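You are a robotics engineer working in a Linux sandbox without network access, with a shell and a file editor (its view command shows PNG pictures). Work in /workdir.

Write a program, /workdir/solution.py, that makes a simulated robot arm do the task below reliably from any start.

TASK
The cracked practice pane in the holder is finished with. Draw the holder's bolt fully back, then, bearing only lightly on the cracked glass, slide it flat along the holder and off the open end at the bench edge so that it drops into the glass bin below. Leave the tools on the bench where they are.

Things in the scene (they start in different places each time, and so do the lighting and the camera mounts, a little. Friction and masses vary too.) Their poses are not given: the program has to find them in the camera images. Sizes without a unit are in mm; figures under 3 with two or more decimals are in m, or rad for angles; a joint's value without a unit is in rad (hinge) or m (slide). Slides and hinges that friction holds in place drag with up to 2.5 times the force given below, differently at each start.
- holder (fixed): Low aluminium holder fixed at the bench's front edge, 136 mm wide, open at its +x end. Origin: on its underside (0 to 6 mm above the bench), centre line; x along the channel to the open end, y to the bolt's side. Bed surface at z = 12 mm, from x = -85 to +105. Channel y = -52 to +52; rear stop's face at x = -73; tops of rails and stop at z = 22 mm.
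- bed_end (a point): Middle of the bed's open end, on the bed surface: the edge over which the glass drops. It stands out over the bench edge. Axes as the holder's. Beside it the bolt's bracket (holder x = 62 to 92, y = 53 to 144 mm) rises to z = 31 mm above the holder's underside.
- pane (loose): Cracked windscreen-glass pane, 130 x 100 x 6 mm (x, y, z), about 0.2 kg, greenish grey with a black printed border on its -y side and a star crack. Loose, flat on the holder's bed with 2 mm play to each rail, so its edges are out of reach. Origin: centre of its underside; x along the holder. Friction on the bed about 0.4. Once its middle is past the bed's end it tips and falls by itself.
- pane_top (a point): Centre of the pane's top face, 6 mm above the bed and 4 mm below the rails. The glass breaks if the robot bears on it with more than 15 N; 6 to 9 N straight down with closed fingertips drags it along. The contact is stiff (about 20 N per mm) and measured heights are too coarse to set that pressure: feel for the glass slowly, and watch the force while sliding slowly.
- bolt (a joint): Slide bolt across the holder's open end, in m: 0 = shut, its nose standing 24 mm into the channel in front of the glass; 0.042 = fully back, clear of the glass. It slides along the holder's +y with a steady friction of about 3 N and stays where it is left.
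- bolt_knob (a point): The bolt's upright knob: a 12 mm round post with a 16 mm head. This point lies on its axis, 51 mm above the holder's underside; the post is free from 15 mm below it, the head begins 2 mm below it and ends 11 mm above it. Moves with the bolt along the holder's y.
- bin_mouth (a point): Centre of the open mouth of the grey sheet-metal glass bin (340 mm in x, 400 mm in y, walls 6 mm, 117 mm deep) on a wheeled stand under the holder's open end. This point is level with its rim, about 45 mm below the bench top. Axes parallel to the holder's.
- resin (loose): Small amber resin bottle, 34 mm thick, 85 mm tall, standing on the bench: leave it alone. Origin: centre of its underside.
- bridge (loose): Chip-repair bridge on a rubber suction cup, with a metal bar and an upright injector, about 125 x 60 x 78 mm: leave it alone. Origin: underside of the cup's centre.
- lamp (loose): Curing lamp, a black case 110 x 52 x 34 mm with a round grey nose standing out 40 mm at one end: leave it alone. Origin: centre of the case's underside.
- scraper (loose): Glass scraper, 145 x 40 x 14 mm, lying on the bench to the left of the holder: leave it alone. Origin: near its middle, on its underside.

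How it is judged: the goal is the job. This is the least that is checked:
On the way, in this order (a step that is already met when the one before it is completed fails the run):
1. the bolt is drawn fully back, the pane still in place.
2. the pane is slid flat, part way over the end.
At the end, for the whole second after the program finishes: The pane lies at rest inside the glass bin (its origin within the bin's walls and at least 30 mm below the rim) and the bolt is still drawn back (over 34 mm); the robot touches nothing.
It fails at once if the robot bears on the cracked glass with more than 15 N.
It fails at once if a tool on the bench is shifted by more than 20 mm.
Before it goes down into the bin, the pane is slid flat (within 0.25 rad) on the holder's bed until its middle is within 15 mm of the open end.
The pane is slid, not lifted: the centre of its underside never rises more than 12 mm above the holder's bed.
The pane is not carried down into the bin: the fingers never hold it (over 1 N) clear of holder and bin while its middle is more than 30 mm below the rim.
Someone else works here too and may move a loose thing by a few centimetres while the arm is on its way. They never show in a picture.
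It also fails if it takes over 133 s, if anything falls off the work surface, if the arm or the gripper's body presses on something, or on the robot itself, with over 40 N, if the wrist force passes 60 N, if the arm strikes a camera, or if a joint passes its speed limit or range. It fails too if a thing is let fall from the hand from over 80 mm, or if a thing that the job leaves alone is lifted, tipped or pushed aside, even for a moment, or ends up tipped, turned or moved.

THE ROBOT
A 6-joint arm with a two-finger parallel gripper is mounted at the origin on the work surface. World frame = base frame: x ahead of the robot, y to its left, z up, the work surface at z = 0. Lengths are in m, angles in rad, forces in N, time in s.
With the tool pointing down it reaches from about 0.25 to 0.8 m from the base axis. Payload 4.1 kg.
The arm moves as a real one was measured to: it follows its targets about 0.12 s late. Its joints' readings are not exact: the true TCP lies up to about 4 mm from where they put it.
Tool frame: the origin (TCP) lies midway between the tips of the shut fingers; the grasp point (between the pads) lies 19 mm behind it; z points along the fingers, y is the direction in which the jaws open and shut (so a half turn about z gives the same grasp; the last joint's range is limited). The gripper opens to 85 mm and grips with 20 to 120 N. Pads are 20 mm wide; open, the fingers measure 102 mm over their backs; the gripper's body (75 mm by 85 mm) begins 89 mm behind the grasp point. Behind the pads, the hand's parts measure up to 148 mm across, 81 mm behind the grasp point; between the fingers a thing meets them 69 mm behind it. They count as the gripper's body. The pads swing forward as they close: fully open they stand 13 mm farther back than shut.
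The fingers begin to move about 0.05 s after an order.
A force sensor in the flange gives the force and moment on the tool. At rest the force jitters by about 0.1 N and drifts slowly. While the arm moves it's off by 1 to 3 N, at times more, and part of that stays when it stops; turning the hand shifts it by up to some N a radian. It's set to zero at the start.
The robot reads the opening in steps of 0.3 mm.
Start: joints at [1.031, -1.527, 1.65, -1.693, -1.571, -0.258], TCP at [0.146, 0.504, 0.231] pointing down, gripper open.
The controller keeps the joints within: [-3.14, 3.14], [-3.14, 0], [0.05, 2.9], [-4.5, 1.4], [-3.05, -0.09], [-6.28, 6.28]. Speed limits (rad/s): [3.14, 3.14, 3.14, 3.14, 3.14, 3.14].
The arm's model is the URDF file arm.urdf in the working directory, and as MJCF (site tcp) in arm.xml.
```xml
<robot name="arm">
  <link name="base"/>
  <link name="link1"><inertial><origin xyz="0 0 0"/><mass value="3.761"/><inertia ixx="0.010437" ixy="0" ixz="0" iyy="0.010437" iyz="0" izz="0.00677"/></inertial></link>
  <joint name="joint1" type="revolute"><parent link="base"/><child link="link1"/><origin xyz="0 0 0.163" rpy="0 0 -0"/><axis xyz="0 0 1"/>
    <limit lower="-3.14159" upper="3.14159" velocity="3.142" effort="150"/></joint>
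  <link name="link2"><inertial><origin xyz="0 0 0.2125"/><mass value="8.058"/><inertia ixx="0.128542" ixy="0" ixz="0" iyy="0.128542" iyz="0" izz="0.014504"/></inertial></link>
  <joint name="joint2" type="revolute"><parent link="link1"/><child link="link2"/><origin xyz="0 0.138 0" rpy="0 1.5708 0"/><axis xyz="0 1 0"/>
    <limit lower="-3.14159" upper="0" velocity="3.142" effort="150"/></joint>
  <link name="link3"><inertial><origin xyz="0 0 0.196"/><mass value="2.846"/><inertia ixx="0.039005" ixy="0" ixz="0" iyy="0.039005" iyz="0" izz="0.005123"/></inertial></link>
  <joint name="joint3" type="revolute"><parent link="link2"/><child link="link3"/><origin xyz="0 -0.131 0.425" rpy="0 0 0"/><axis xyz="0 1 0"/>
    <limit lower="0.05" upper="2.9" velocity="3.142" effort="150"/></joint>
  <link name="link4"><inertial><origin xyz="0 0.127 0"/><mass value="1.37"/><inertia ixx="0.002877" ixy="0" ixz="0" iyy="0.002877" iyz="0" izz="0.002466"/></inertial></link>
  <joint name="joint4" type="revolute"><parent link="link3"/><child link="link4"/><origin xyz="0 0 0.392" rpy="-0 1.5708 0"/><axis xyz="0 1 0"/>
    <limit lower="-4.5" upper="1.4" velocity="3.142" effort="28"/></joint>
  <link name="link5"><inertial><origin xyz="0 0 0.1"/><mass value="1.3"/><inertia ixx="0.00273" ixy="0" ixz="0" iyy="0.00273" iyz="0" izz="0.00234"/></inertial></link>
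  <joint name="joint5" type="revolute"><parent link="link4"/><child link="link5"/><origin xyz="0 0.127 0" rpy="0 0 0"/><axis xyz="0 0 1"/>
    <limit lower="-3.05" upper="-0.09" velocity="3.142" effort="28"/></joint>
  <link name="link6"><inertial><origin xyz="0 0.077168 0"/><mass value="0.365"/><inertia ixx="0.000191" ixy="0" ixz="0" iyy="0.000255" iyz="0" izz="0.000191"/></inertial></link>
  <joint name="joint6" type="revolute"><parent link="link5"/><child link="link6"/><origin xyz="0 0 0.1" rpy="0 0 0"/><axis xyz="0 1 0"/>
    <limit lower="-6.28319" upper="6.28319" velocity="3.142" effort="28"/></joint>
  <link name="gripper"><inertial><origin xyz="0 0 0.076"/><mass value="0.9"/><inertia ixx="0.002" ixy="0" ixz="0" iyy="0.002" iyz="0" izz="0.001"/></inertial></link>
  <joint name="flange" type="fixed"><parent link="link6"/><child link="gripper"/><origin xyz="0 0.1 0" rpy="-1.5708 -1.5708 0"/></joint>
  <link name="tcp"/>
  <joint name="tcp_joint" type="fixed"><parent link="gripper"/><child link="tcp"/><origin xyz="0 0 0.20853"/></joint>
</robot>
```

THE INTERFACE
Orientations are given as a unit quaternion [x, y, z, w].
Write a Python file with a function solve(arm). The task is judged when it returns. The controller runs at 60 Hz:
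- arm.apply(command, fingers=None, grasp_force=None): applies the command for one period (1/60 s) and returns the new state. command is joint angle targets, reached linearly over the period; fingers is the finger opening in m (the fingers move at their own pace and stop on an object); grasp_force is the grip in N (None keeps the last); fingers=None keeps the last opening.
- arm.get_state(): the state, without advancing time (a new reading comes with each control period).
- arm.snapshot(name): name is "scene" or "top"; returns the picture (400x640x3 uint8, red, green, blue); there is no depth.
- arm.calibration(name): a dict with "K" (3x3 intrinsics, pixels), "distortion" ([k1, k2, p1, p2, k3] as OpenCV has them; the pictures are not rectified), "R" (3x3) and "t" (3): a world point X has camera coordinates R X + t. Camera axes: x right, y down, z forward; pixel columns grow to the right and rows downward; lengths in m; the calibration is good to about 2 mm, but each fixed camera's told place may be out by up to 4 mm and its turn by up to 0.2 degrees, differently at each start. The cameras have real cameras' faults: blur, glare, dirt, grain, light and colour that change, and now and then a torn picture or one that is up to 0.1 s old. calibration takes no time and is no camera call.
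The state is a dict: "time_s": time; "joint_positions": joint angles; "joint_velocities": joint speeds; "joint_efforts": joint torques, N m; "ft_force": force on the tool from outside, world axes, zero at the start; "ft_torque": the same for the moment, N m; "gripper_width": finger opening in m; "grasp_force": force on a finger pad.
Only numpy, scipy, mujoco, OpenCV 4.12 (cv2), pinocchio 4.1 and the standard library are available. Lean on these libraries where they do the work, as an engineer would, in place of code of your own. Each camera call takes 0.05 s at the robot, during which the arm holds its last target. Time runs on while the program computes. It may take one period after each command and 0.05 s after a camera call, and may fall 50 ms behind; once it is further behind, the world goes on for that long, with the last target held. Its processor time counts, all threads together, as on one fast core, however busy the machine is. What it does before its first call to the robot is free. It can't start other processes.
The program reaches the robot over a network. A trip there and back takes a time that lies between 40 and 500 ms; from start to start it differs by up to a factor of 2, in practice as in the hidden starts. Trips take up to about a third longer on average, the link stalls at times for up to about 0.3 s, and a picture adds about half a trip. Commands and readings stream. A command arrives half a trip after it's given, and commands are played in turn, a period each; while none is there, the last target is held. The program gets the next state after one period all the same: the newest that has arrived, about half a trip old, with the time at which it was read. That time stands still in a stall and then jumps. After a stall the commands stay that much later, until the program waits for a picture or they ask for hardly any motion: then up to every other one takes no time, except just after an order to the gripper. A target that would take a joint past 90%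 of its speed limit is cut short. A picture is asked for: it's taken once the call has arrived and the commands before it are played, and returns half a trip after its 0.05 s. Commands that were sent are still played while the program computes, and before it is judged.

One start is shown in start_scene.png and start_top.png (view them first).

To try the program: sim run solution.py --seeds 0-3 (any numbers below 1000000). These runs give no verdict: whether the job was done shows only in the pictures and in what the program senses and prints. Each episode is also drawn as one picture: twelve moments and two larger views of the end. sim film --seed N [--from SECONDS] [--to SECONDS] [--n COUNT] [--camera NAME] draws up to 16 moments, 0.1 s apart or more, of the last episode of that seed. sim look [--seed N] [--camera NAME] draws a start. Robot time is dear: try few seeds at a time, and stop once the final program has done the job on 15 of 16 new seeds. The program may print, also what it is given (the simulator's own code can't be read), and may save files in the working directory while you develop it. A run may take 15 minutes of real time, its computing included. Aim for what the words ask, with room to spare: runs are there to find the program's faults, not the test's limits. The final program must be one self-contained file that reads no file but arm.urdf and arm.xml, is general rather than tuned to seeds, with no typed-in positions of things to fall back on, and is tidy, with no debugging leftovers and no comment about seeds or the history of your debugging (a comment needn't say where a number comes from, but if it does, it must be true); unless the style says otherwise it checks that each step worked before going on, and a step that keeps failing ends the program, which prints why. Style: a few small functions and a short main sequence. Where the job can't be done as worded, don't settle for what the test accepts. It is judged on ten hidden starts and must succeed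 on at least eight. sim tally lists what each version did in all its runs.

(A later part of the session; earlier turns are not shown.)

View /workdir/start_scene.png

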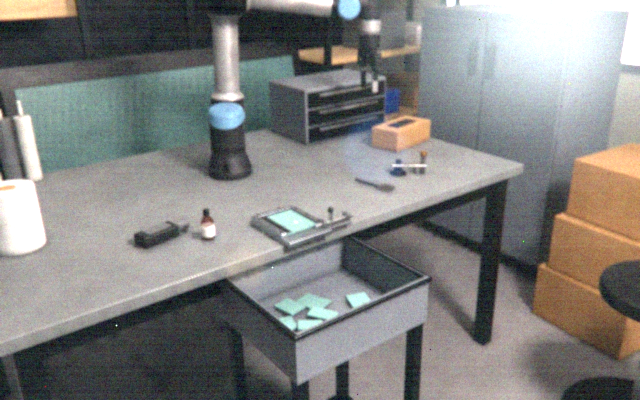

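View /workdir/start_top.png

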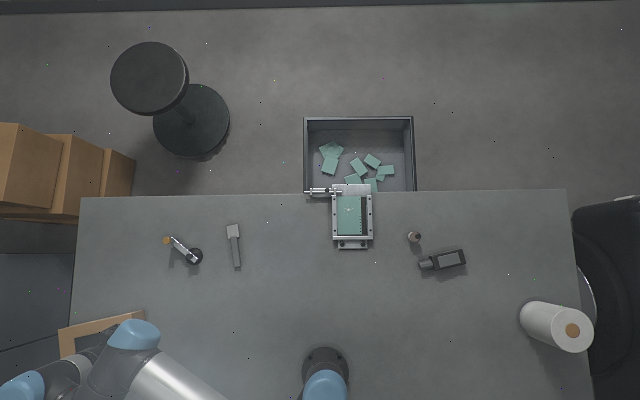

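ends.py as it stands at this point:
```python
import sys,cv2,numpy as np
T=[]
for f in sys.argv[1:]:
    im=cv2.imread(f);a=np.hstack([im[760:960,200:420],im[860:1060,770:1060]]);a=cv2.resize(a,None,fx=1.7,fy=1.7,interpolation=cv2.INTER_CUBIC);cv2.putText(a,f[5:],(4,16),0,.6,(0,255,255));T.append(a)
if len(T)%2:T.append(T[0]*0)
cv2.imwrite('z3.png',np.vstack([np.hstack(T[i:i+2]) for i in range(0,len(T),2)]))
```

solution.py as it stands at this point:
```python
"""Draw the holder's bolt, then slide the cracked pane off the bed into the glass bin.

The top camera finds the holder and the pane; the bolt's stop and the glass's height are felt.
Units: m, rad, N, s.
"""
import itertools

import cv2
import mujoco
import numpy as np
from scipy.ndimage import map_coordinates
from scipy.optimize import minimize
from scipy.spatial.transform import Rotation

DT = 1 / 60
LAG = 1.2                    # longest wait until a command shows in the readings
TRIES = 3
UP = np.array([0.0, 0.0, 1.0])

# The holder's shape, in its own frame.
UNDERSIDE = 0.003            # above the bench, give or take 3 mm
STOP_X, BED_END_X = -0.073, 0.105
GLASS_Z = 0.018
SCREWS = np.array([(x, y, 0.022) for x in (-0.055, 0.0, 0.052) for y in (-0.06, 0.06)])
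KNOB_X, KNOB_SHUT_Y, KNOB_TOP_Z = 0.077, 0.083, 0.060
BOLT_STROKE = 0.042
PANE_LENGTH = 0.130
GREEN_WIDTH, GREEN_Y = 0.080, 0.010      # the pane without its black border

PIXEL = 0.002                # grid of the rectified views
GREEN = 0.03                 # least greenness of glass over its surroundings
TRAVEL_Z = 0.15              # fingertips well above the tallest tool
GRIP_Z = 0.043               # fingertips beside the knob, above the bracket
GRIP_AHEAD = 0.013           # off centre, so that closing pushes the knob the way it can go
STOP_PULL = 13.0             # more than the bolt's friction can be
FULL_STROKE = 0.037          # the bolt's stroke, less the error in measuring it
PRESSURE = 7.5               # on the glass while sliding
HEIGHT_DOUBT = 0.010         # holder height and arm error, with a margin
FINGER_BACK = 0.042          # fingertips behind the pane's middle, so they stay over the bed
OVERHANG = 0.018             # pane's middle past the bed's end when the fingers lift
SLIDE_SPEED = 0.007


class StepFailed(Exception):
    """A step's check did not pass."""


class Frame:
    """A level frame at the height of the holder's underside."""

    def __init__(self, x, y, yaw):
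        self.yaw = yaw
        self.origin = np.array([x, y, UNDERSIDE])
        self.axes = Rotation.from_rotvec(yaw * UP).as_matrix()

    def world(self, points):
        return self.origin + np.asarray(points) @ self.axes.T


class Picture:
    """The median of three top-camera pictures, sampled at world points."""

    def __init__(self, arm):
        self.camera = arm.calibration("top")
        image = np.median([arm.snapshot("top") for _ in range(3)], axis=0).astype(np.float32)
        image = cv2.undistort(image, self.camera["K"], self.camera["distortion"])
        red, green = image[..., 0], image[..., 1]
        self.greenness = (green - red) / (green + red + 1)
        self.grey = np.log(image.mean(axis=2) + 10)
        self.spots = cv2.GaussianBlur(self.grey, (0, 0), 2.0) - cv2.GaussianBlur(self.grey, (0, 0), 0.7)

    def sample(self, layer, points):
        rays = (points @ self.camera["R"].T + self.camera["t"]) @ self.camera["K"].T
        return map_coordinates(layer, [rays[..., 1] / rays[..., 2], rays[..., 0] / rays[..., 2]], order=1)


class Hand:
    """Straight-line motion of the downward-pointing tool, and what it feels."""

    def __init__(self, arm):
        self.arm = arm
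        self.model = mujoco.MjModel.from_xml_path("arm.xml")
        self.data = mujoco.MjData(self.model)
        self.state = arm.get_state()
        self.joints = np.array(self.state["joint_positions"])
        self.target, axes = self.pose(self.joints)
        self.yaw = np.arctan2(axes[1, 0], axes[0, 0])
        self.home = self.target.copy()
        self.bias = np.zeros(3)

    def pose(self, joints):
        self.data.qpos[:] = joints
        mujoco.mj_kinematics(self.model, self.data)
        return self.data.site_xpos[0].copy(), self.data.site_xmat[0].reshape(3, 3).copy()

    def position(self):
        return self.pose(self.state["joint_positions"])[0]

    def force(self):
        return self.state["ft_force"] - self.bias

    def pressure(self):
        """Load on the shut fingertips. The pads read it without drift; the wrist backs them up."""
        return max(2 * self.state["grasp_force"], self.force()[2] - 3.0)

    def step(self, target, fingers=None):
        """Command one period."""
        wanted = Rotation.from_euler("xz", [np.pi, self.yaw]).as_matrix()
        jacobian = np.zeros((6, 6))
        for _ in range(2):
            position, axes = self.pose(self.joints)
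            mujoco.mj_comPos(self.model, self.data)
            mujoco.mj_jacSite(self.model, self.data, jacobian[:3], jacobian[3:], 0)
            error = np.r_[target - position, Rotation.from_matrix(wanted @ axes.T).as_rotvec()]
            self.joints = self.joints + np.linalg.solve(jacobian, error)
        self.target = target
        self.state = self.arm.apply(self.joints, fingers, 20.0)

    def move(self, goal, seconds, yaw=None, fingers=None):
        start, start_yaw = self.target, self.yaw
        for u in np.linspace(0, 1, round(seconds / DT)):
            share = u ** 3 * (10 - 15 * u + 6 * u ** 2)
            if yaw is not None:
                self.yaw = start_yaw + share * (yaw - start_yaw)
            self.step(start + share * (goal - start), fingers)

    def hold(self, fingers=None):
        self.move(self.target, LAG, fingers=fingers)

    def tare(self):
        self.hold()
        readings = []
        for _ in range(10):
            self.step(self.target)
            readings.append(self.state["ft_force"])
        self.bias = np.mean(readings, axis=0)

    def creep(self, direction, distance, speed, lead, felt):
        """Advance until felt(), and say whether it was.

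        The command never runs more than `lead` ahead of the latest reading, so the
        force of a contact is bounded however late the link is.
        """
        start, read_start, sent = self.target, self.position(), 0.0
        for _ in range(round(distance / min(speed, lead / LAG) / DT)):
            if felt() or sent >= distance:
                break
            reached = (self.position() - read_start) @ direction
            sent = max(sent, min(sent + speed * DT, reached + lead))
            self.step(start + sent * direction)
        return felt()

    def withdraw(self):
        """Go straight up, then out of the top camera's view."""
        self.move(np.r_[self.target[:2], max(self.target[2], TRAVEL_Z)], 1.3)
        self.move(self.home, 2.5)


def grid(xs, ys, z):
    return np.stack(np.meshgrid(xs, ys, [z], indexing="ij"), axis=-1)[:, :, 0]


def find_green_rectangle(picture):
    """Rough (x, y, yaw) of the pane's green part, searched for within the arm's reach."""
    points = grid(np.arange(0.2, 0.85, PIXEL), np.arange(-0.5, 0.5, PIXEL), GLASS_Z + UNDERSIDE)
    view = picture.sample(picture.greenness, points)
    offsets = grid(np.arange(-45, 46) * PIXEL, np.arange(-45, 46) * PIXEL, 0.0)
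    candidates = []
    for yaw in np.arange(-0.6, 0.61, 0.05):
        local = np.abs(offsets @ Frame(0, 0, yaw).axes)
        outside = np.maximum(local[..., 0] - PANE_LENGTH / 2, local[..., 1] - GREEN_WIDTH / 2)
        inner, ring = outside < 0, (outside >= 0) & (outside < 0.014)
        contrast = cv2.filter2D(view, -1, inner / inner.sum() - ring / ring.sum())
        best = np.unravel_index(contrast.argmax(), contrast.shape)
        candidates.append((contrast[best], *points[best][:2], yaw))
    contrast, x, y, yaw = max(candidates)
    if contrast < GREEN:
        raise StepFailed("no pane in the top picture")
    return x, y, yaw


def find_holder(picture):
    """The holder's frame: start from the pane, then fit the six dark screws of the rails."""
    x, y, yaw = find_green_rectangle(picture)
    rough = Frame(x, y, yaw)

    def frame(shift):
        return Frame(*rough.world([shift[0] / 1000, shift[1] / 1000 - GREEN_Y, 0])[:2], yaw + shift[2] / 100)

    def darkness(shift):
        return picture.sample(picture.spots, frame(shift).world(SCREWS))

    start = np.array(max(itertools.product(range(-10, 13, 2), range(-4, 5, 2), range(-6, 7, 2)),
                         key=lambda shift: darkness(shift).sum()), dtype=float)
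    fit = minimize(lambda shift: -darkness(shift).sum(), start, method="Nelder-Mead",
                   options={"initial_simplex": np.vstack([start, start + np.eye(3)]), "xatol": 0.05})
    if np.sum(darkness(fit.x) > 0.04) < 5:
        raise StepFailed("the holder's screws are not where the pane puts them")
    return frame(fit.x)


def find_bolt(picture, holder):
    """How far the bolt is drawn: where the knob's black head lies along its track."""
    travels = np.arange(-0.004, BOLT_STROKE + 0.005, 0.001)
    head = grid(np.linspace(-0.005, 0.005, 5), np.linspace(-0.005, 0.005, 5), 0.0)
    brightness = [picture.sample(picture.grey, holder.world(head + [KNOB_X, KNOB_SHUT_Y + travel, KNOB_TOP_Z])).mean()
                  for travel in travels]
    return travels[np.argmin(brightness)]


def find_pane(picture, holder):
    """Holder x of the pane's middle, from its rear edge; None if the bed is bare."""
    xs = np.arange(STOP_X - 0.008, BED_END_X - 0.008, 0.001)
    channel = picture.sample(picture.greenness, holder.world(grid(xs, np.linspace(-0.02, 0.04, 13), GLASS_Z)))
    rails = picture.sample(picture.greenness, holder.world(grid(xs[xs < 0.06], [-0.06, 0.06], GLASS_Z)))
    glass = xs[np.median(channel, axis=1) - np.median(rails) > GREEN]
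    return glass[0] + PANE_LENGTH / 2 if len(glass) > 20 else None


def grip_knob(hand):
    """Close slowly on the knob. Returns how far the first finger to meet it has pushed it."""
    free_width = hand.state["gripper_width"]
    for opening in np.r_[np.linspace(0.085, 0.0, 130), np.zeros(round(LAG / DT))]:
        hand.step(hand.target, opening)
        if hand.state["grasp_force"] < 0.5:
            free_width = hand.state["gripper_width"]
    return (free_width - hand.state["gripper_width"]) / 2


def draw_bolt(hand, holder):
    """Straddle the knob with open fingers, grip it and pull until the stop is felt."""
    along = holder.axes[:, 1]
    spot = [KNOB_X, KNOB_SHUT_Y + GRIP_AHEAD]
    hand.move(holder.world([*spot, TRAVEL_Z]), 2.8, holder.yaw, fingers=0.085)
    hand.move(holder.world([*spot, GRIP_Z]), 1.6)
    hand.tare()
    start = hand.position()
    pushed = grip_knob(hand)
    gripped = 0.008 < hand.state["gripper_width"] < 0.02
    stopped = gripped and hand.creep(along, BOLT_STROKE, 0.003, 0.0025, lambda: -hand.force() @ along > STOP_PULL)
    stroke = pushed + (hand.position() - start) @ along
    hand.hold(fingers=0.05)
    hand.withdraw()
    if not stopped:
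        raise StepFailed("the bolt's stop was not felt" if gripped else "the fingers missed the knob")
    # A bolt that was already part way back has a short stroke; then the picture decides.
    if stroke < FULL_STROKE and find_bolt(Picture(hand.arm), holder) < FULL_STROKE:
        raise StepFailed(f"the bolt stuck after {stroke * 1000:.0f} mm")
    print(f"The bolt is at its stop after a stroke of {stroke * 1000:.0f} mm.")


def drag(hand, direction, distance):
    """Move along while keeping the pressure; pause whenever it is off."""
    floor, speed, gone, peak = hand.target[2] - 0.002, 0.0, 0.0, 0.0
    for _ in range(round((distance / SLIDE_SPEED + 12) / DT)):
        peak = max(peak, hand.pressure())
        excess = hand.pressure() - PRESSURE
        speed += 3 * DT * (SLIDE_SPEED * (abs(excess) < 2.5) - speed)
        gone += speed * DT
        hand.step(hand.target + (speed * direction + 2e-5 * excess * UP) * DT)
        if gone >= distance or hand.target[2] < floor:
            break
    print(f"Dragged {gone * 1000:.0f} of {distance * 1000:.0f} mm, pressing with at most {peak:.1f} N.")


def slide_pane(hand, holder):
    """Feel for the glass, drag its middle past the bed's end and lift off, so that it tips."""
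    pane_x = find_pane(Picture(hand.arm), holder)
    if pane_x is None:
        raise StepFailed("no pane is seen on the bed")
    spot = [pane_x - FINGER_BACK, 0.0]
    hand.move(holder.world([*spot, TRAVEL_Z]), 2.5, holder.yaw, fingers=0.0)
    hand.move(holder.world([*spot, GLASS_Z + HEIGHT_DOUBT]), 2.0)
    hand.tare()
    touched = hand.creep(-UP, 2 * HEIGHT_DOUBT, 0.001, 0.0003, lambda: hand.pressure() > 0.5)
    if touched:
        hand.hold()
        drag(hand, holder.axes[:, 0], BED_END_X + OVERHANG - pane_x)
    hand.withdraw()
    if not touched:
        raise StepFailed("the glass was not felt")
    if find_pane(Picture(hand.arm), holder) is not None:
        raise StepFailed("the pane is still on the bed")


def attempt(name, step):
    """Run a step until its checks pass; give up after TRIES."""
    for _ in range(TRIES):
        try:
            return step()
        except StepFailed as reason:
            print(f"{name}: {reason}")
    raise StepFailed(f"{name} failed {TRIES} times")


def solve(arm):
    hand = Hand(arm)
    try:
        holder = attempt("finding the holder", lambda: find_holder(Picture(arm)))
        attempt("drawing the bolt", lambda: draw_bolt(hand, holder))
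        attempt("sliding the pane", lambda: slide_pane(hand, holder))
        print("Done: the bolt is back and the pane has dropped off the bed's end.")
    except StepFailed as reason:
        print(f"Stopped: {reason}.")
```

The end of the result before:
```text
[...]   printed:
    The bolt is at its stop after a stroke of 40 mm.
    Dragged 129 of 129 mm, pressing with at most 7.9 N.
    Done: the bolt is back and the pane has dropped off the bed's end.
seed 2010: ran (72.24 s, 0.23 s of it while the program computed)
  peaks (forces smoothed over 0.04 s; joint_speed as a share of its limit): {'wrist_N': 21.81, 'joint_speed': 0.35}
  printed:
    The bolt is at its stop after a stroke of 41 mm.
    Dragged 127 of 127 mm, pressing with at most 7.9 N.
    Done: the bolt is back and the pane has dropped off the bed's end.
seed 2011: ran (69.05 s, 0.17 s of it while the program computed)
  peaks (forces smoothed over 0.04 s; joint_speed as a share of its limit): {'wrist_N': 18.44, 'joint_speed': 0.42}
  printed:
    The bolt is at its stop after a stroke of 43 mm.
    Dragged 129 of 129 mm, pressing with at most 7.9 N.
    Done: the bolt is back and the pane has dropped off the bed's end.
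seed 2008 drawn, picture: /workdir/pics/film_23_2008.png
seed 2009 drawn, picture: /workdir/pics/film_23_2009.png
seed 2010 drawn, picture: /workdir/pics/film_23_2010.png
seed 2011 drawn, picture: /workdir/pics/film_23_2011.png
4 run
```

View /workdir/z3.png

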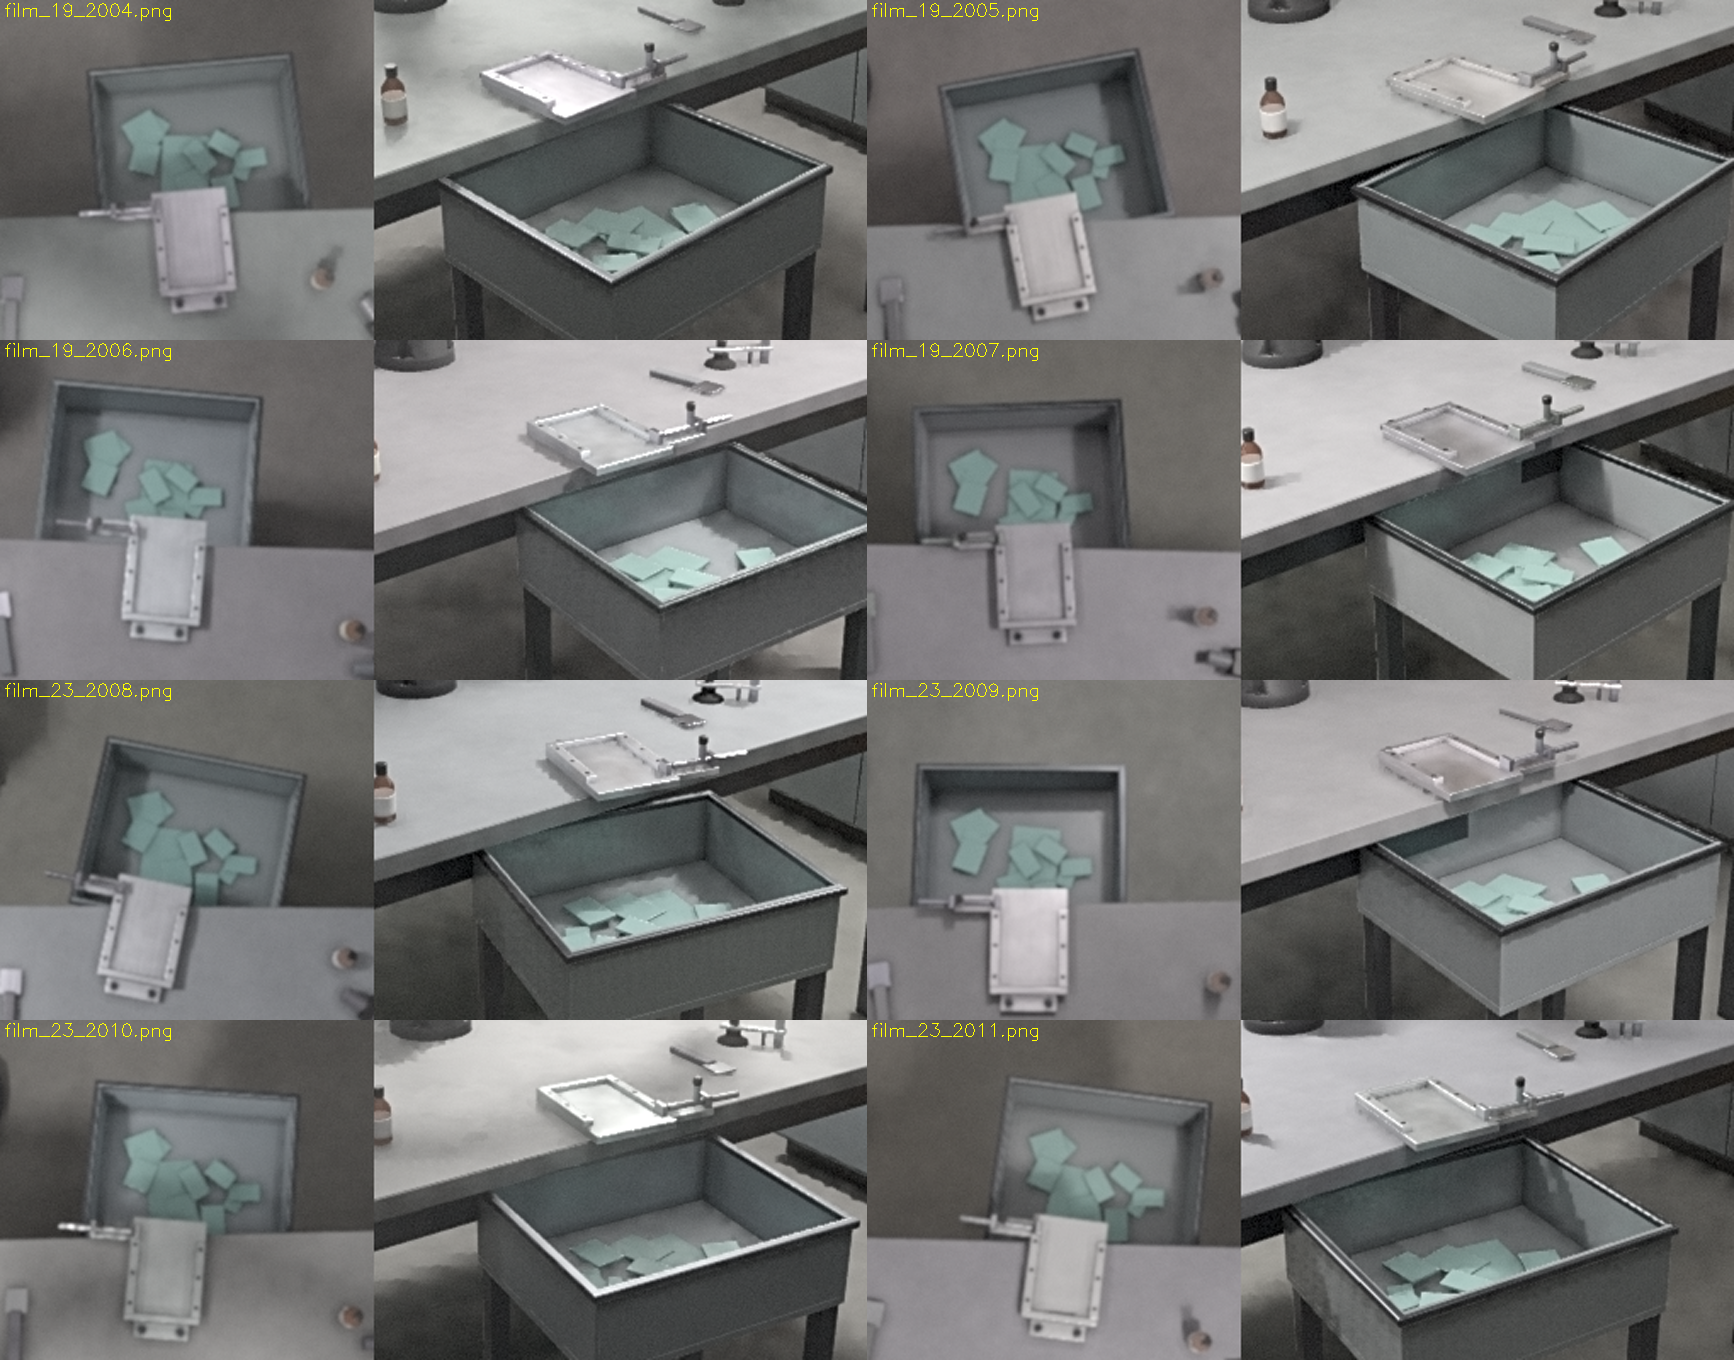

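```bash
cd /workdir; sim run solution.py --seeds 2012-2015; python ends.py pics/film_*_201[2-5].png; sim tally
python - <<'E'
import cv2,glob,numpy as np
T=[]
for f in sorted(glob.glob('pics/film_*_20??.png'),key=lambda f:f[-8:]):
    im=cv2.imread(f);T.append(cv2.resize(np.vstack([im[65:145,30:240],im[515:595,930:1140]]),None,fx=2.2,fy=2.2,interpolation=cv2.INTER_CUBIC))
cv2.imwrite('z2.png',np.vstack([np.hstack(T[i:i+4]) for i in range(0,16,4)]))
E
```

View /workdir/z3.png

View /workdir/z2.png

```text
seed 2012: ran (71.97 s, 0.32 s of it while the program computed)
  peaks (forces smoothed over 0.04 s; joint_speed as a share of its limit): {'wrist_N': 18.58, 'joint_speed': 0.46}
  printed:
    The bolt is at its stop after a stroke of 39 mm.
    Dragged 128 of 128 mm, pressing with at most 7.9 N.
    Done: the bolt is back and the pane has dropped off the bed's end.
seed 2013: ran (81.38 s, 0.17 s of it while the program computed)
  peaks (forces smoothed over 0.04 s; joint_speed as a share of its limit): {'wrist_N': 20.43, 'joint_speed': 0.43}
  printed:
    The bolt is at its stop after a stroke of 42 mm.
    Dragged 126 of 126 mm, pressing with at most 8.0 N.
    Done: the bolt is back and the pane has dropped off the bed's end.
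seed 2014: ran (79.16 s, 0.19 s of it while the program computed)
  peaks (forces smoothed over 0.04 s; joint_speed as a share of its limit): {'wrist_N': 22.32, 'joint_speed': 0.33}
  printed:
    The bolt is at its stop after a stroke of 40 mm.
    Dragged 126 of 126 mm, pressing with at most 7.9 N.
    Done: the bolt is back and the pane has dropped off the bed's end.
seed 2015: ran (74.51 s, 0.2 s of it while the program computed)
  peaks (forces smoothed over 0.04 s; joint_speed as a share of its limit): {'wrist_N': 19.98, 'joint_speed': 0.44}
  printed:
    The bolt is at its stop after a stroke of 39 mm.
    Dragged 130 of 130 mm, pressing with at most 7.9 N.
    Done: the bolt is back and the pane has dropped off the bed's end.
seed 2012 drawn, picture: /workdir/pics/film_27_2012.png
seed 2013 drawn, picture: /workdir/pics/film_27_2013.png
seed 2014 drawn, picture: /workdir/pics/film_27_2014.png
seed 2015 drawn, picture: /workdir/pics/film_27_2015.png
4 run
version 1, grab.py: 6 runs, on seeds 0-5; peak wrist force 0 N, highest fall 0 mm, largest shift of a thing to be left alone 0 mm
version 2, dev.py: 1 runs, on seeds 0; peak wrist force 20 N, highest fall 60 mm, largest shift of a thing to be left alone 0 mm
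version 3, dev.py: 4 runs, on seeds 1-4; peak wrist force 22 N, highest fall 78 mm, largest shift of a thing to be left alone 0 mm
version 4, solution.py as it stands: 16 runs, on seeds 2000-2015; peak wrist force 23 N, highest fall 79 mm, largest shift of a thing to be left alone 0 mm
```

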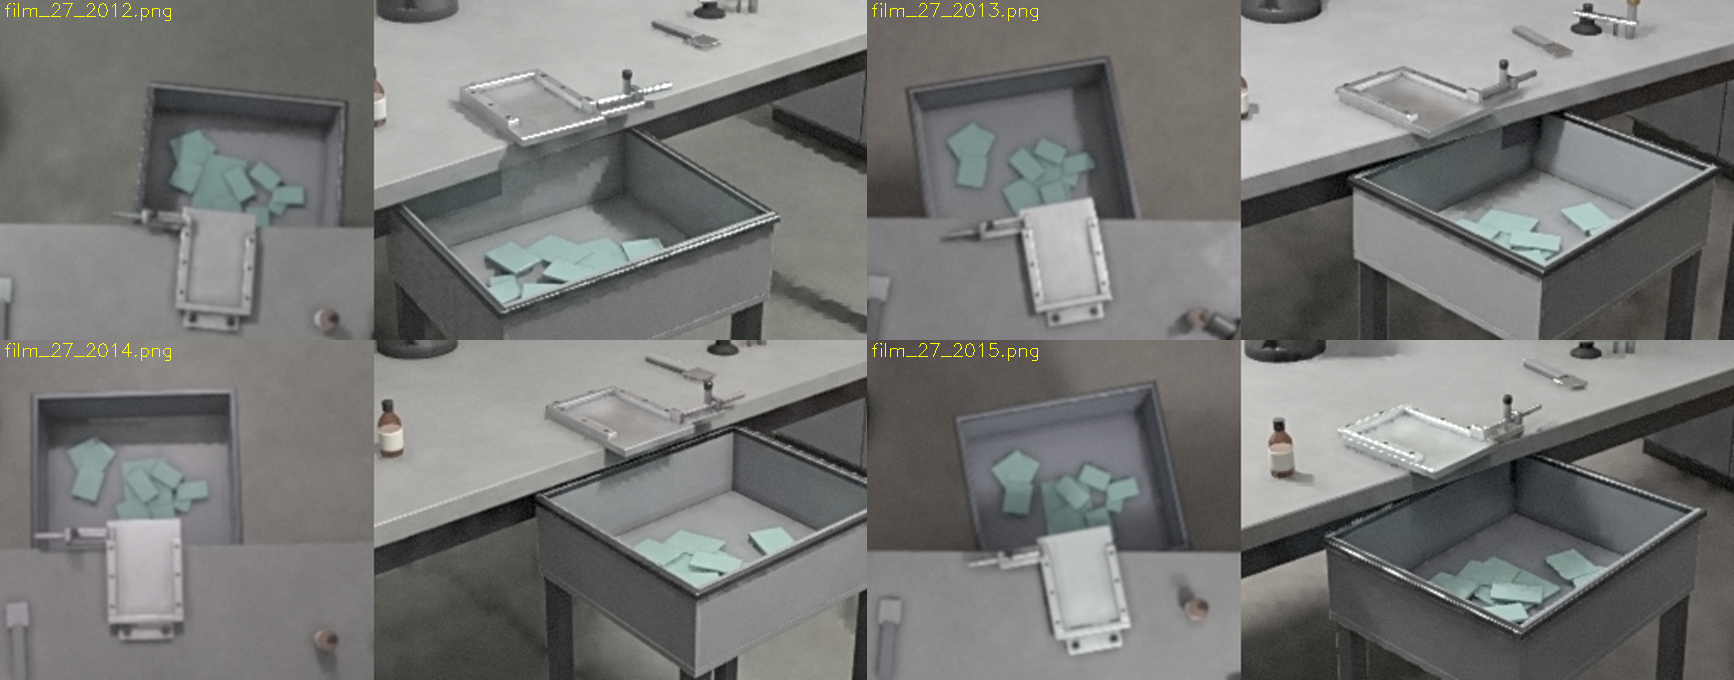

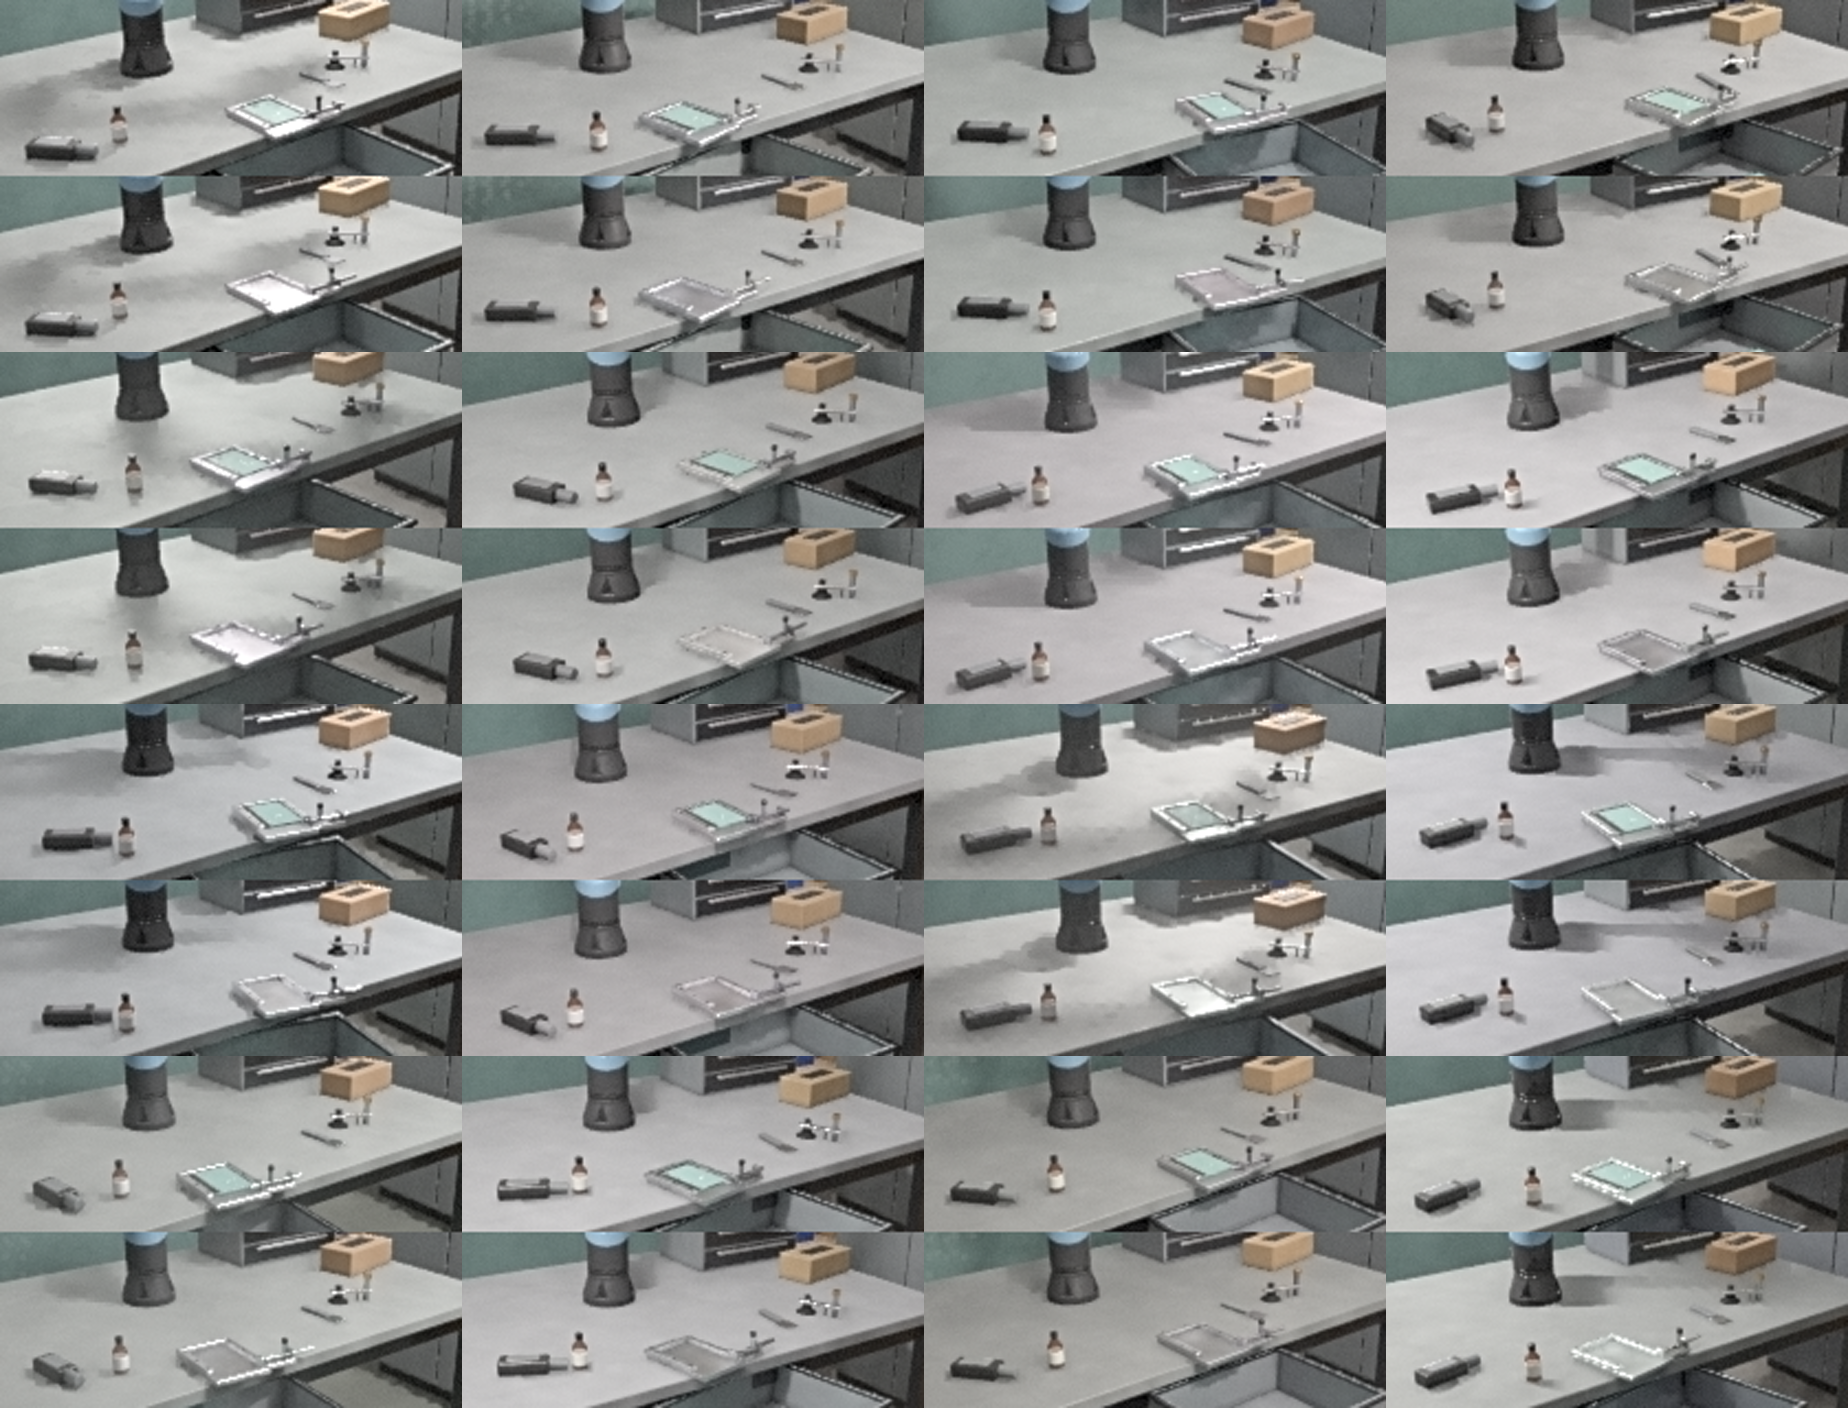

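```bash
cd /workdir; cat > drop.py <<'E'
import mujoco,numpy as np
def model(mu=.4,muf=1.0,h=.003,mass=.2):
    return mujoco.MjModel.from_xml_string(f'''<mujoco><option timestep="0.001" cone="elliptic" impratio="10" integrator="implicitfast"/>
<default><geom solref="0.004 1" solimp="0.95 0.99 0.001"/></default><worldbody>
<geom name="bed" type="box" size=".095 .068 .006" pos=".01 0 .006" friction="{mu}"/>
<geom name="floor" type="plane" size="1 1 1" pos="0 0 {-.162-h}" friction=".4"/>
<body name="pane" pos="0 0 .012"><freejoint/><geom name="pane" type="box" size=".065 .05 .003" pos="0 0 .003" mass="{mass}" friction="{mu}"/></body>
<body name="f"><joint name="x" type="slide" axis="1 0 0"/><joint name="z" type="slide" axis="0 0 1"/><joint name="r" axis="0 1 0" armature=".05"/>
<geom name="f" type="box" size=".0105 .008 .019" pos="0 0 .019" mass="3" friction="{muf}" priority="1"/></body></worldbody>
<actuator><position joint="x" kp="12000" kv="400"/><position joint="z" kp="22000" kv="500"/><position joint="r" kp="200" kv="8"/></actuator></mujoco>''')
def run(path,T,over,back,verbose=False,**kw):
    """path(t)->(dx,dz) fingertip offset from its pressing pose."""
    m=model(**kw);m.body_gravcomp[2]=1;d=mujoco.MjData(m);fx=.105+over-back
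    d.qpos[0]=.105+over;d.qpos[7]=fx;d.qpos[8]=.018;z0=.018-.00034
    log=[];f6=np.zeros(6);sag=0
    for i in range(int((T+1.3)/.001)):
        t=i*.001-.3;p=path(min(max(t,0),T));d.ctrl[:2]=fx+p[0],z0+p[1];d.qfrc_applied[7]=3*9.81 if m.ngravcomp==0 else 0
        mujoco.mj_step(m,d);c={'bed':0,'floor':0,'f':0}
        for k,con in enumerate(d.contact):
            n={m.geom(con.geom1).name,m.geom(con.geom2).name}
            if 'pane' in n: mujoco.mj_contactForce(m,d,k,f6);c[(n-{'pane'}).pop()]+=f6[0]
        R=d.xmat[1].reshape(3,3);low=d.geom_xpos[2,2]-abs(R[2])@[.065,.05,.003]
        log.append((t,d.qpos[0],d.qpos[2],np.degrees(np.arctan2(-R[2,0],R[0,0])),low,c['bed'],c['f'],c['floor'],d.qvel[2],d.qpos[8]-.018))
    L=np.array(log);hit=np.nonzero(L[:,7]>0)[0]
    if not len(hit): return None
    k=hit[0];sup=np.nonzero(L[:k,5]+L[:k,6]>0)[0][-1];fl=np.nonzero(L[:k,6]>0)[0][-1]
    r=dict(free=L[sup,2]-L[k,2],gap=L[sup,4]-L[k,4],v2=L[k-1,8]**2/19.62,fromfinger=L[fl,2]-L[k,2],fgap=L[fl,4]-L[k,4],lift=L[fl,9],xend=L[-1,1]-.105,zend=L[-1,2])
    r={a:round(b*1e3) for a,b in r.items()};r.update(a_f=round(L[fl,3]),a_off=round(L[sup,3]),a_hit=round(L[k,3]),a_end=round(L[-1,3]),Fmax=round(float(L[300:,6].max()),1),dt=round(float(L[sup,0]-L[fl,0]),2));return r
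mj=lambda u:(lambda u:u**3*(10-15*u+6*u*u))(min(max(u,0),1))
if __name__=='__main__':
  for mu in(.3,.4,.5):
    print('mu',mu)
    print(' v2',run(lambda t:(0,.02*mj(t/3)+.1*mj((t-4)/2)),6,.0255,.039,mu=mu))
    for e in(-.004,0,.004):print(' v4',run(lambda t:(0,.128*mj(t/1.3)),1.3,.018,.042+e,mu=mu))
E
python drop.py
```

```text
mu 0.3
 v2 {'free': 84, 'gap': 97, 'v2': 90, 'fromfinger': 95, 'fgap': 116, 'lift': 23, 'xend': -28, 'zend': -165, 'a_f': 41, 'a_off': 51, 'a_hit': 81, 'a_end': 0, 'Fmax': 7.0, 'dt': 0.06}
 v4 {'free': 92, 'gap': 108, 'v2': 96, 'fromfinger': 101, 'fgap': 126, 'lift': 25, 'xend': 113, 'zend': -159, 'a_f': 37, 'a_off': 49, 'a_hit': 87, 'a_end': -180, 'Fmax': 10.9, 'dt': 0.06}
 v4 {'free': 89, 'gap': 104, 'v2': 96, 'fromfinger': 102, 'fgap': 131, 'lift': 24, 'xend': 110, 'zend': -159, 'a_f': 33, 'a_off': 50, 'a_hit': 90, 'a_end': 180, 'Fmax': 9.1, 'dt': 0.07}
 v4 {'free': 93, 'gap': 111, 'v2': 98, 'fromfinger': 104, 'fgap': 140, 'lift': 20, 'xend': 104, 'zend': -159, 'a_f': 27, 'a_off': 46, 'a_hit': 93, 'a_end': -180, 'Fmax': 7.1, 'dt': 0.07}
mu 0.4
 v2 {'free': 84, 'gap': 97, 'v2': 90, 'fromfinger': 96, 'fgap': 117, 'lift': 23, 'xend': 116, 'zend': -159, 'a_f': 41, 'a_off': 52, 'a_hit': 85, 'a_end': 180, 'Fmax': 7.0, 'dt': 0.06}
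 v4 {'free': 92, 'gap': 108, 'v2': 96, 'fromfinger': 102, 'fgap': 127, 'lift': 24, 'xend': 107, 'zend': -159, 'a_f': 37, 'a_off': 49, 'a_hit': 89, 'a_end': 180, 'Fmax': 12.3, 'dt': 0.06}
 v4 {'free': 89, 'gap': 103, 'v2': 96, 'fromfinger': 102, 'fgap': 131, 'lift': 24, 'xend': 101, 'zend': -159, 'a_f': 34, 'a_off': 52, 'a_hit': 95, 'a_end': -180, 'Fmax': 8.3, 'dt': 0.07}
 v4 {'free': 88, 'gap': 100, 'v2': 97, 'fromfinger': 105, 'fgap': 139, 'lift': 21, 'xend': 95, 'zend': -159, 'a_f': 28, 'a_off': 54, 'a_hit': 100, 'a_end': -180, 'Fmax': 7.5, 'dt': 0.09}
mu 0.5
 v2 {'free': 88, 'gap': 102, 'v2': 91, 'fromfinger': 96, 'fgap': 117, 'lift': 23, 'xend': -34, 'zend': -165, 'a_f': 41, 'a_off': 49, 'a_hit': 83, 'a_end': 0, 'Fmax': 7.0, 'dt': 0.06}
 v4 {'free': 93, 'gap': 108, 'v2': 96, 'fromfinger': 101, 'fgap': 125, 'lift': 26, 'xend': 104, 'zend': -159, 'a_f': 39, 'a_off': 50, 'a_hit': 89, 'a_end': -180, 'Fmax': 11.1, 'dt': 0.06}
 v4 {'free': 96, 'gap': 113, 'v2': 98, 'fromfinger': 103, 'fgap': 130, 'lift': 25, 'xend': 101, 'zend': -159, 'a_f': 35, 'a_off': 47, 'a_hit': 90, 'a_end': 180, 'Fmax': 8.1, 'dt': 0.06}
 v4 {'free': 97, 'gap': 115, 'v2': 98, 'fromfinger': 105, 'fgap': 140, 'lift': 20, 'xend': 89, 'zend': -159, 'a_f': 26, 'a_off': 45, 'a_hit': 99, 'a_end': -180, 'Fmax': 7.1, 'dt': 0.07}
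```

```bash
cd /workdir; cat > d2.py <<'E'
from drop import *
import itertools,multiprocessing as mp
def job(a):
    H,over,back,e,mu,muf=a
    # e: true fingertip x error; the pane's overhang is unaffected by it
    D=.055
    return run(lambda t:(D*mj((t-1.5)/4),H*mj(t/1.5)+.1*mj((t-5.5)/1.3)),6.8,over,back-e,mu=mu,muf=muf,mass=.24)
if __name__=='__main__':
  with mp.Pool(4) as P:
    for H,over,back in itertools.product((.008,.012,.016,.02),(.018,),(.042,)):
        R=P.map(job,[(H,over,back,e,mu,muf) for e in(-.008,0,.008) for mu in(.28,.4,.55) for muf in(.7,1,1.4)])
        print(H,over,back,'none',sum(r is None for r in R),{k:(min(r[k] for r in R if r),max(r[k] for r in R if r)) for k in R[0] if k not in('zend',)})
E
python d2.py
```

```text
0.008 0.018 0.042 none 0 {'free': (54, 73), 'gap': (54, 89), 'v2': (60, 83), 'fromfinger': (61, 87), 'fgap': (61, 112), 'lift': (8, 8), 'xend': (-73, 86), 'a_f': (35, 88), 'a_off': (46, 88), 'a_hit': (73, 99), 'a_end': (-180, 180), 'Fmax': (9.4, 16.9), 'dt': (0.0, 0.06)}
0.012 0.018 0.042 none 0 {'free': (56, 81), 'gap': (57, 98), 'v2': (65, 88), 'fromfinger': (65, 92), 'fgap': (66, 119), 'lift': (12, 12), 'xend': (-71, 122), 'a_f': (33, 84), 'a_off': (44, 85), 'a_hit': (75, 92), 'a_end': (-180, 180), 'Fmax': (8.0, 21.5), 'dt': (0.0, 0.07)}
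0.016 0.018 0.042 none 0 {'free': (51, 84), 'gap': (52, 101), 'v2': (69, 90), 'fromfinger': (70, 94), 'fgap': (71, 121), 'lift': (16, 16), 'xend': (-53, 122), 'a_f': (34, 81), 'a_off': (45, 82), 'a_hit': (77, 94), 'a_end': (-180, 180), 'Fmax': (7.1, 17.4), 'dt': (0.0, 0.07)}
0.02 0.018 0.042 none 0 {'free': (63, 88), 'gap': (65, 105), 'v2': (73, 93), 'fromfinger': (75, 100), 'fgap': (78, 129), 'lift': (20, 20), 'xend': (-49, 131), 'a_f': (32, 71), 'a_off': (44, 76), 'a_hit': (77, 88), 'a_end': (-180, 180), 'Fmax': (7.1, 17.4), 'dt': (0.02, 0.07)}
```

```bash
cd /workdir; sed -i 's/Fmax=round(float(L\[300:,6\].max()),1)/Fmax=round(float(np.convolve(L[300:,6],np.ones(20)\/20).max()),1),Fpk=round(float(L[600:,6].max()),1)/' drop.py; cat > d2.py <<'E'
from drop import *
import itertools,multiprocessing as mp
def job(a):
    H,over,back,e,mu,muf=a
    D=.055
    return run(lambda t:(D*mj((t-1.5)/5),H*mj(t/1.5)+.1*mj((t-6.5)/1.3)),7.8,over,back-e,mu=mu,muf=muf,mass=.24)
if __name__=='__main__':
  with mp.Pool(4) as P:
    for H,(over,back) in itertools.product((.008,.012,.016,.02),((.018,.036),(.012,.030),(.012,.036),(.025,.042))):
        R=P.map(job,[(H,over,back,e,mu,muf) for e in(-.007,0,.007) for mu in(.28,.4,.55) for muf in(.8,1.1,1.4)])
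        print(H,over,back,'none',sum(r is None for r in R),{k:(min(r[k] for r in R if r),round(float(np.median([r[k] for r in R if r]))),max(r[k] for r in R if r)) for k in ('free','gap','fgap','a_f','Fmax','Fpk')})
E
python d2.py
```

```text
0.008 0.018 0.036 none 0 {'free': (60, 61, 68), 'gap': (60, 62, 68), 'fgap': (61, 63, 68), 'a_f': (80, 85, 87), 'Fmax': (7.1, 7, 7.5), 'Fpk': (8.3, 11, 15.6)}
0.008 0.012 0.03 none 0 {'free': (58, 61, 71), 'gap': (59, 61, 71), 'fgap': (61, 63, 72), 'a_f': (81, 84, 87), 'Fmax': (7.1, 7, 7.1), 'Fpk': (8.8, 11, 14.5)}
0.008 0.012 0.036 none 0 {'free': (60, 62, 72), 'gap': (60, 62, 72), 'fgap': (61, 63, 72), 'a_f': (80, 84, 87), 'Fmax': (7.1, 7, 7.1), 'Fpk': (8.7, 11, 13.5)}
0.008 0.025 0.042 none 0 {'free': (54, 61, 67), 'gap': (54, 61, 67), 'fgap': (61, 62, 67), 'a_f': (76, 84, 87), 'Fmax': (7.1, 7, 8.5), 'Fpk': (8.3, 10, 15.5)}
0.012 0.018 0.036 none 0 {'free': (60, 65, 67), 'gap': (61, 66, 68), 'fgap': (66, 67, 74), 'a_f': (76, 80, 84), 'Fmax': (7.1, 7, 7.1), 'Fpk': (6.6, 9, 16.8)}
0.012 0.012 0.03 none 0 {'free': (59, 65, 75), 'gap': (59, 66, 75), 'fgap': (65, 67, 76), 'a_f': (74, 81, 83), 'Fmax': (7.1, 7, 7.1), 'Fpk': (6.3, 9, 17.0)}
0.012 0.012 0.036 none 0 {'free': (58, 65, 69), 'gap': (58, 66, 70), 'fgap': (66, 67, 73), 'a_f': (76, 80, 84), 'Fmax': (7.1, 7, 7.1), 'Fpk': (7.3, 9, 12.2)}
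0.012 0.025 0.042 none 0 {'free': (60, 66, 80), 'gap': (61, 67, 98), 'fgap': (65, 68, 116), 'a_f': (35, 79, 83), 'Fmax': (7.1, 7, 7.2), 'Fpk': (6.0, 9, 17.9)}
0.016 0.018 0.036 none 0 {'free': (52, 67, 79), 'gap': (53, 70, 93), 'fgap': (70, 73, 109), 'a_f': (41, 74, 80), 'Fmax': (7.1, 7, 7.1), 'Fpk': (5.4, 8, 15.0)}
0.016 0.012 0.03 none 0 {'free': (56, 67, 71), 'gap': (58, 68, 73), 'fgap': (70, 73, 77), 'a_f': (68, 76, 80), 'Fmax': (7.1, 7, 7.1), 'Fpk': (5.7, 8, 16.2)}
0.016 0.012 0.036 none 0 {'free': (54, 69, 82), 'gap': (56, 70, 97), 'fgap': (70, 72, 111), 'a_f': (41, 74, 81), 'Fmax': (7.1, 7, 7.1), 'Fpk': (5.5, 8, 13.0)}
0.016 0.025 0.042 none 0 {'free': (49, 69, 86), 'gap': (51, 72, 104), 'fgap': (70, 89, 119), 'a_f': (36, 55, 80), 'Fmax': (7.1, 7, 7.2), 'Fpk': (4.9, 8, 14.2)}
0.02 0.018 0.036 none 0 {'free': (53, 70, 85), 'gap': (56, 72, 102), 'fgap': (76, 89, 121), 'a_f': (37, 59, 76), 'Fmax': (7.1, 7, 7.1), 'Fpk': (3.3, 6, 12.7)}
0.02 0.012 0.03 none 0 {'free': (58, 69, 77), 'gap': (60, 71, 87), 'fgap': (75, 81, 99), 'a_f': (50, 68, 76), 'Fmax': (7.1, 7, 7.1), 'Fpk': (3.8, 6, 10.6)}
0.02 0.012 0.036 none 0 {'free': (52, 72, 87), 'gap': (54, 79, 104), 'fgap': (76, 90, 123), 'a_f': (35, 58, 76), 'Fmax': (7.1, 7, 7.1), 'Fpk': (4.7, 7, 12.2)}
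0.02 0.025 0.042 none 0 {'free': (58, 76, 86), 'gap': (62, 87, 102), 'fgap': (79, 113, 126), 'a_f': (34, 42, 71), 'Fmax': (7.1, 7, 7.2), 'Fpk': (4.6, 7, 10.4)}
```

```bash
cd /workdir; python - <<'E'
s=open('/workdir/solution.py').read()
def rep(a,b):
    global s
    assert s.count(a)==1,a
    s=s.replace(a,b)
rep('FINGER_BACK = 0.042','FINGER_BACK = 0.035')
rep("OVERHANG = 0.018             # pane's middle past the bed's end when the fingers lift","OVERHANG = 0.015             # pane's middle past the bed's end when the fingers rise\nTIP_ROOM = 0.012             # how far they rise to let it tip")
rep('''def slide_pane(hand, holder):
    """Feel for the glass, drag its middle past the bed's end and lift off, so that it tips."""''','''def let_tip(hand, direction):
    """Rise a little and ease on over the bed's end.

    The pane tips against the fingertips and leaves the edge hanging steeply, so its drop is short.
    """
    hand.move(hand.target + TIP_ROOM * UP, 1.5)
    hand.creep(direction, 0.05, 0.008, 0.008, lambda: hand.pressure() > PRESSURE + 1)
    hand.hold()


def slide_pane(hand, holder):
    """Feel for the glass, drag its middle past the bed's end and let it tip into the bin."""''')
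rep('''BED_END_X + OVERHANG - pane_x)
''','''BED_END_X + OVERHANG - pane_x)
        let_tip(hand, holder.axes[:, 0])
''')
open('/workdir/solution.py','w').write(s)
E
cat solution.py log_tail.py > dev.py; sim run dev.py --seeds 1-3; sim tally
```

```text
seed 1: ran (82.1 s, 0.34 s of it while the program computed)
  peaks (forces smoothed over 0.04 s; joint_speed as a share of its limit): {'wrist_N': 19.66, 'joint_speed': 0.29}
  printed:
    The bolt is at its stop after a stroke of 39 mm.
    Dragged 128 of 128 mm, pressing with at most 8.0 N.
    Done: the bolt is back and the pane has dropped off the bed's end.
    log 1817
seed 2: ran (81.42 s, 0.32 s of it while the program computed)
  peaks (forces smoothed over 0.04 s; joint_speed as a share of its limit): {'wrist_N': 21.24, 'joint_speed': 0.41}
  printed:
    The bolt is at its stop after a stroke of 38 mm.
    Dragged 127 of 127 mm, pressing with at most 7.9 N.
    Done: the bolt is back and the pane has dropped off the bed's end.
    log 2422
seed 3: ran (82.24 s, 0.39 s of it while the program computed)
  peaks (forces smoothed over 0.04 s; joint_speed as a share of its limit): {'wrist_N': 20.92, 'joint_speed': 0.43}
  printed:
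    The bolt is at its stop after a stroke of 40 mm.
    Dragged 129 of 129 mm, pressing with at most 8.0 N.
    Done: the bolt is back and the pane has dropped off the bed's end.
    log 3629
seed 1 drawn, picture: /workdir/pics/film_30_1.png
seed 2 drawn, picture: /workdir/pics/film_30_2.png
seed 3 drawn, picture: /workdir/pics/film_30_3.png
3 run
version 1, grab.py: 6 runs, on seeds 0-5; peak wrist force 0 N, highest fall 0 mm, largest shift of a thing to be left alone 0 mm
version 2, dev.py: 1 runs, on seeds 0; peak wrist force 20 N, highest fall 60 mm, largest shift of a thing to be left alone 0 mm
version 3, dev.py: 4 runs, on seeds 1-4; peak wrist force 22 N, highest fall 78 mm, largest shift of a thing to be left alone 0 mm
version 4, solution.py: 16 runs, on seeds 2000-2015; peak wrist force 23 N, highest fall 79 mm, largest shift of a thing to be left alone 0 mm
version 5, dev.py: 3 runs, on seeds 1-3; peak wrist force 21 N, highest fall 37 mm, largest shift of a thing to be left alone 0 mm
The program as it stands hasn't run.
```

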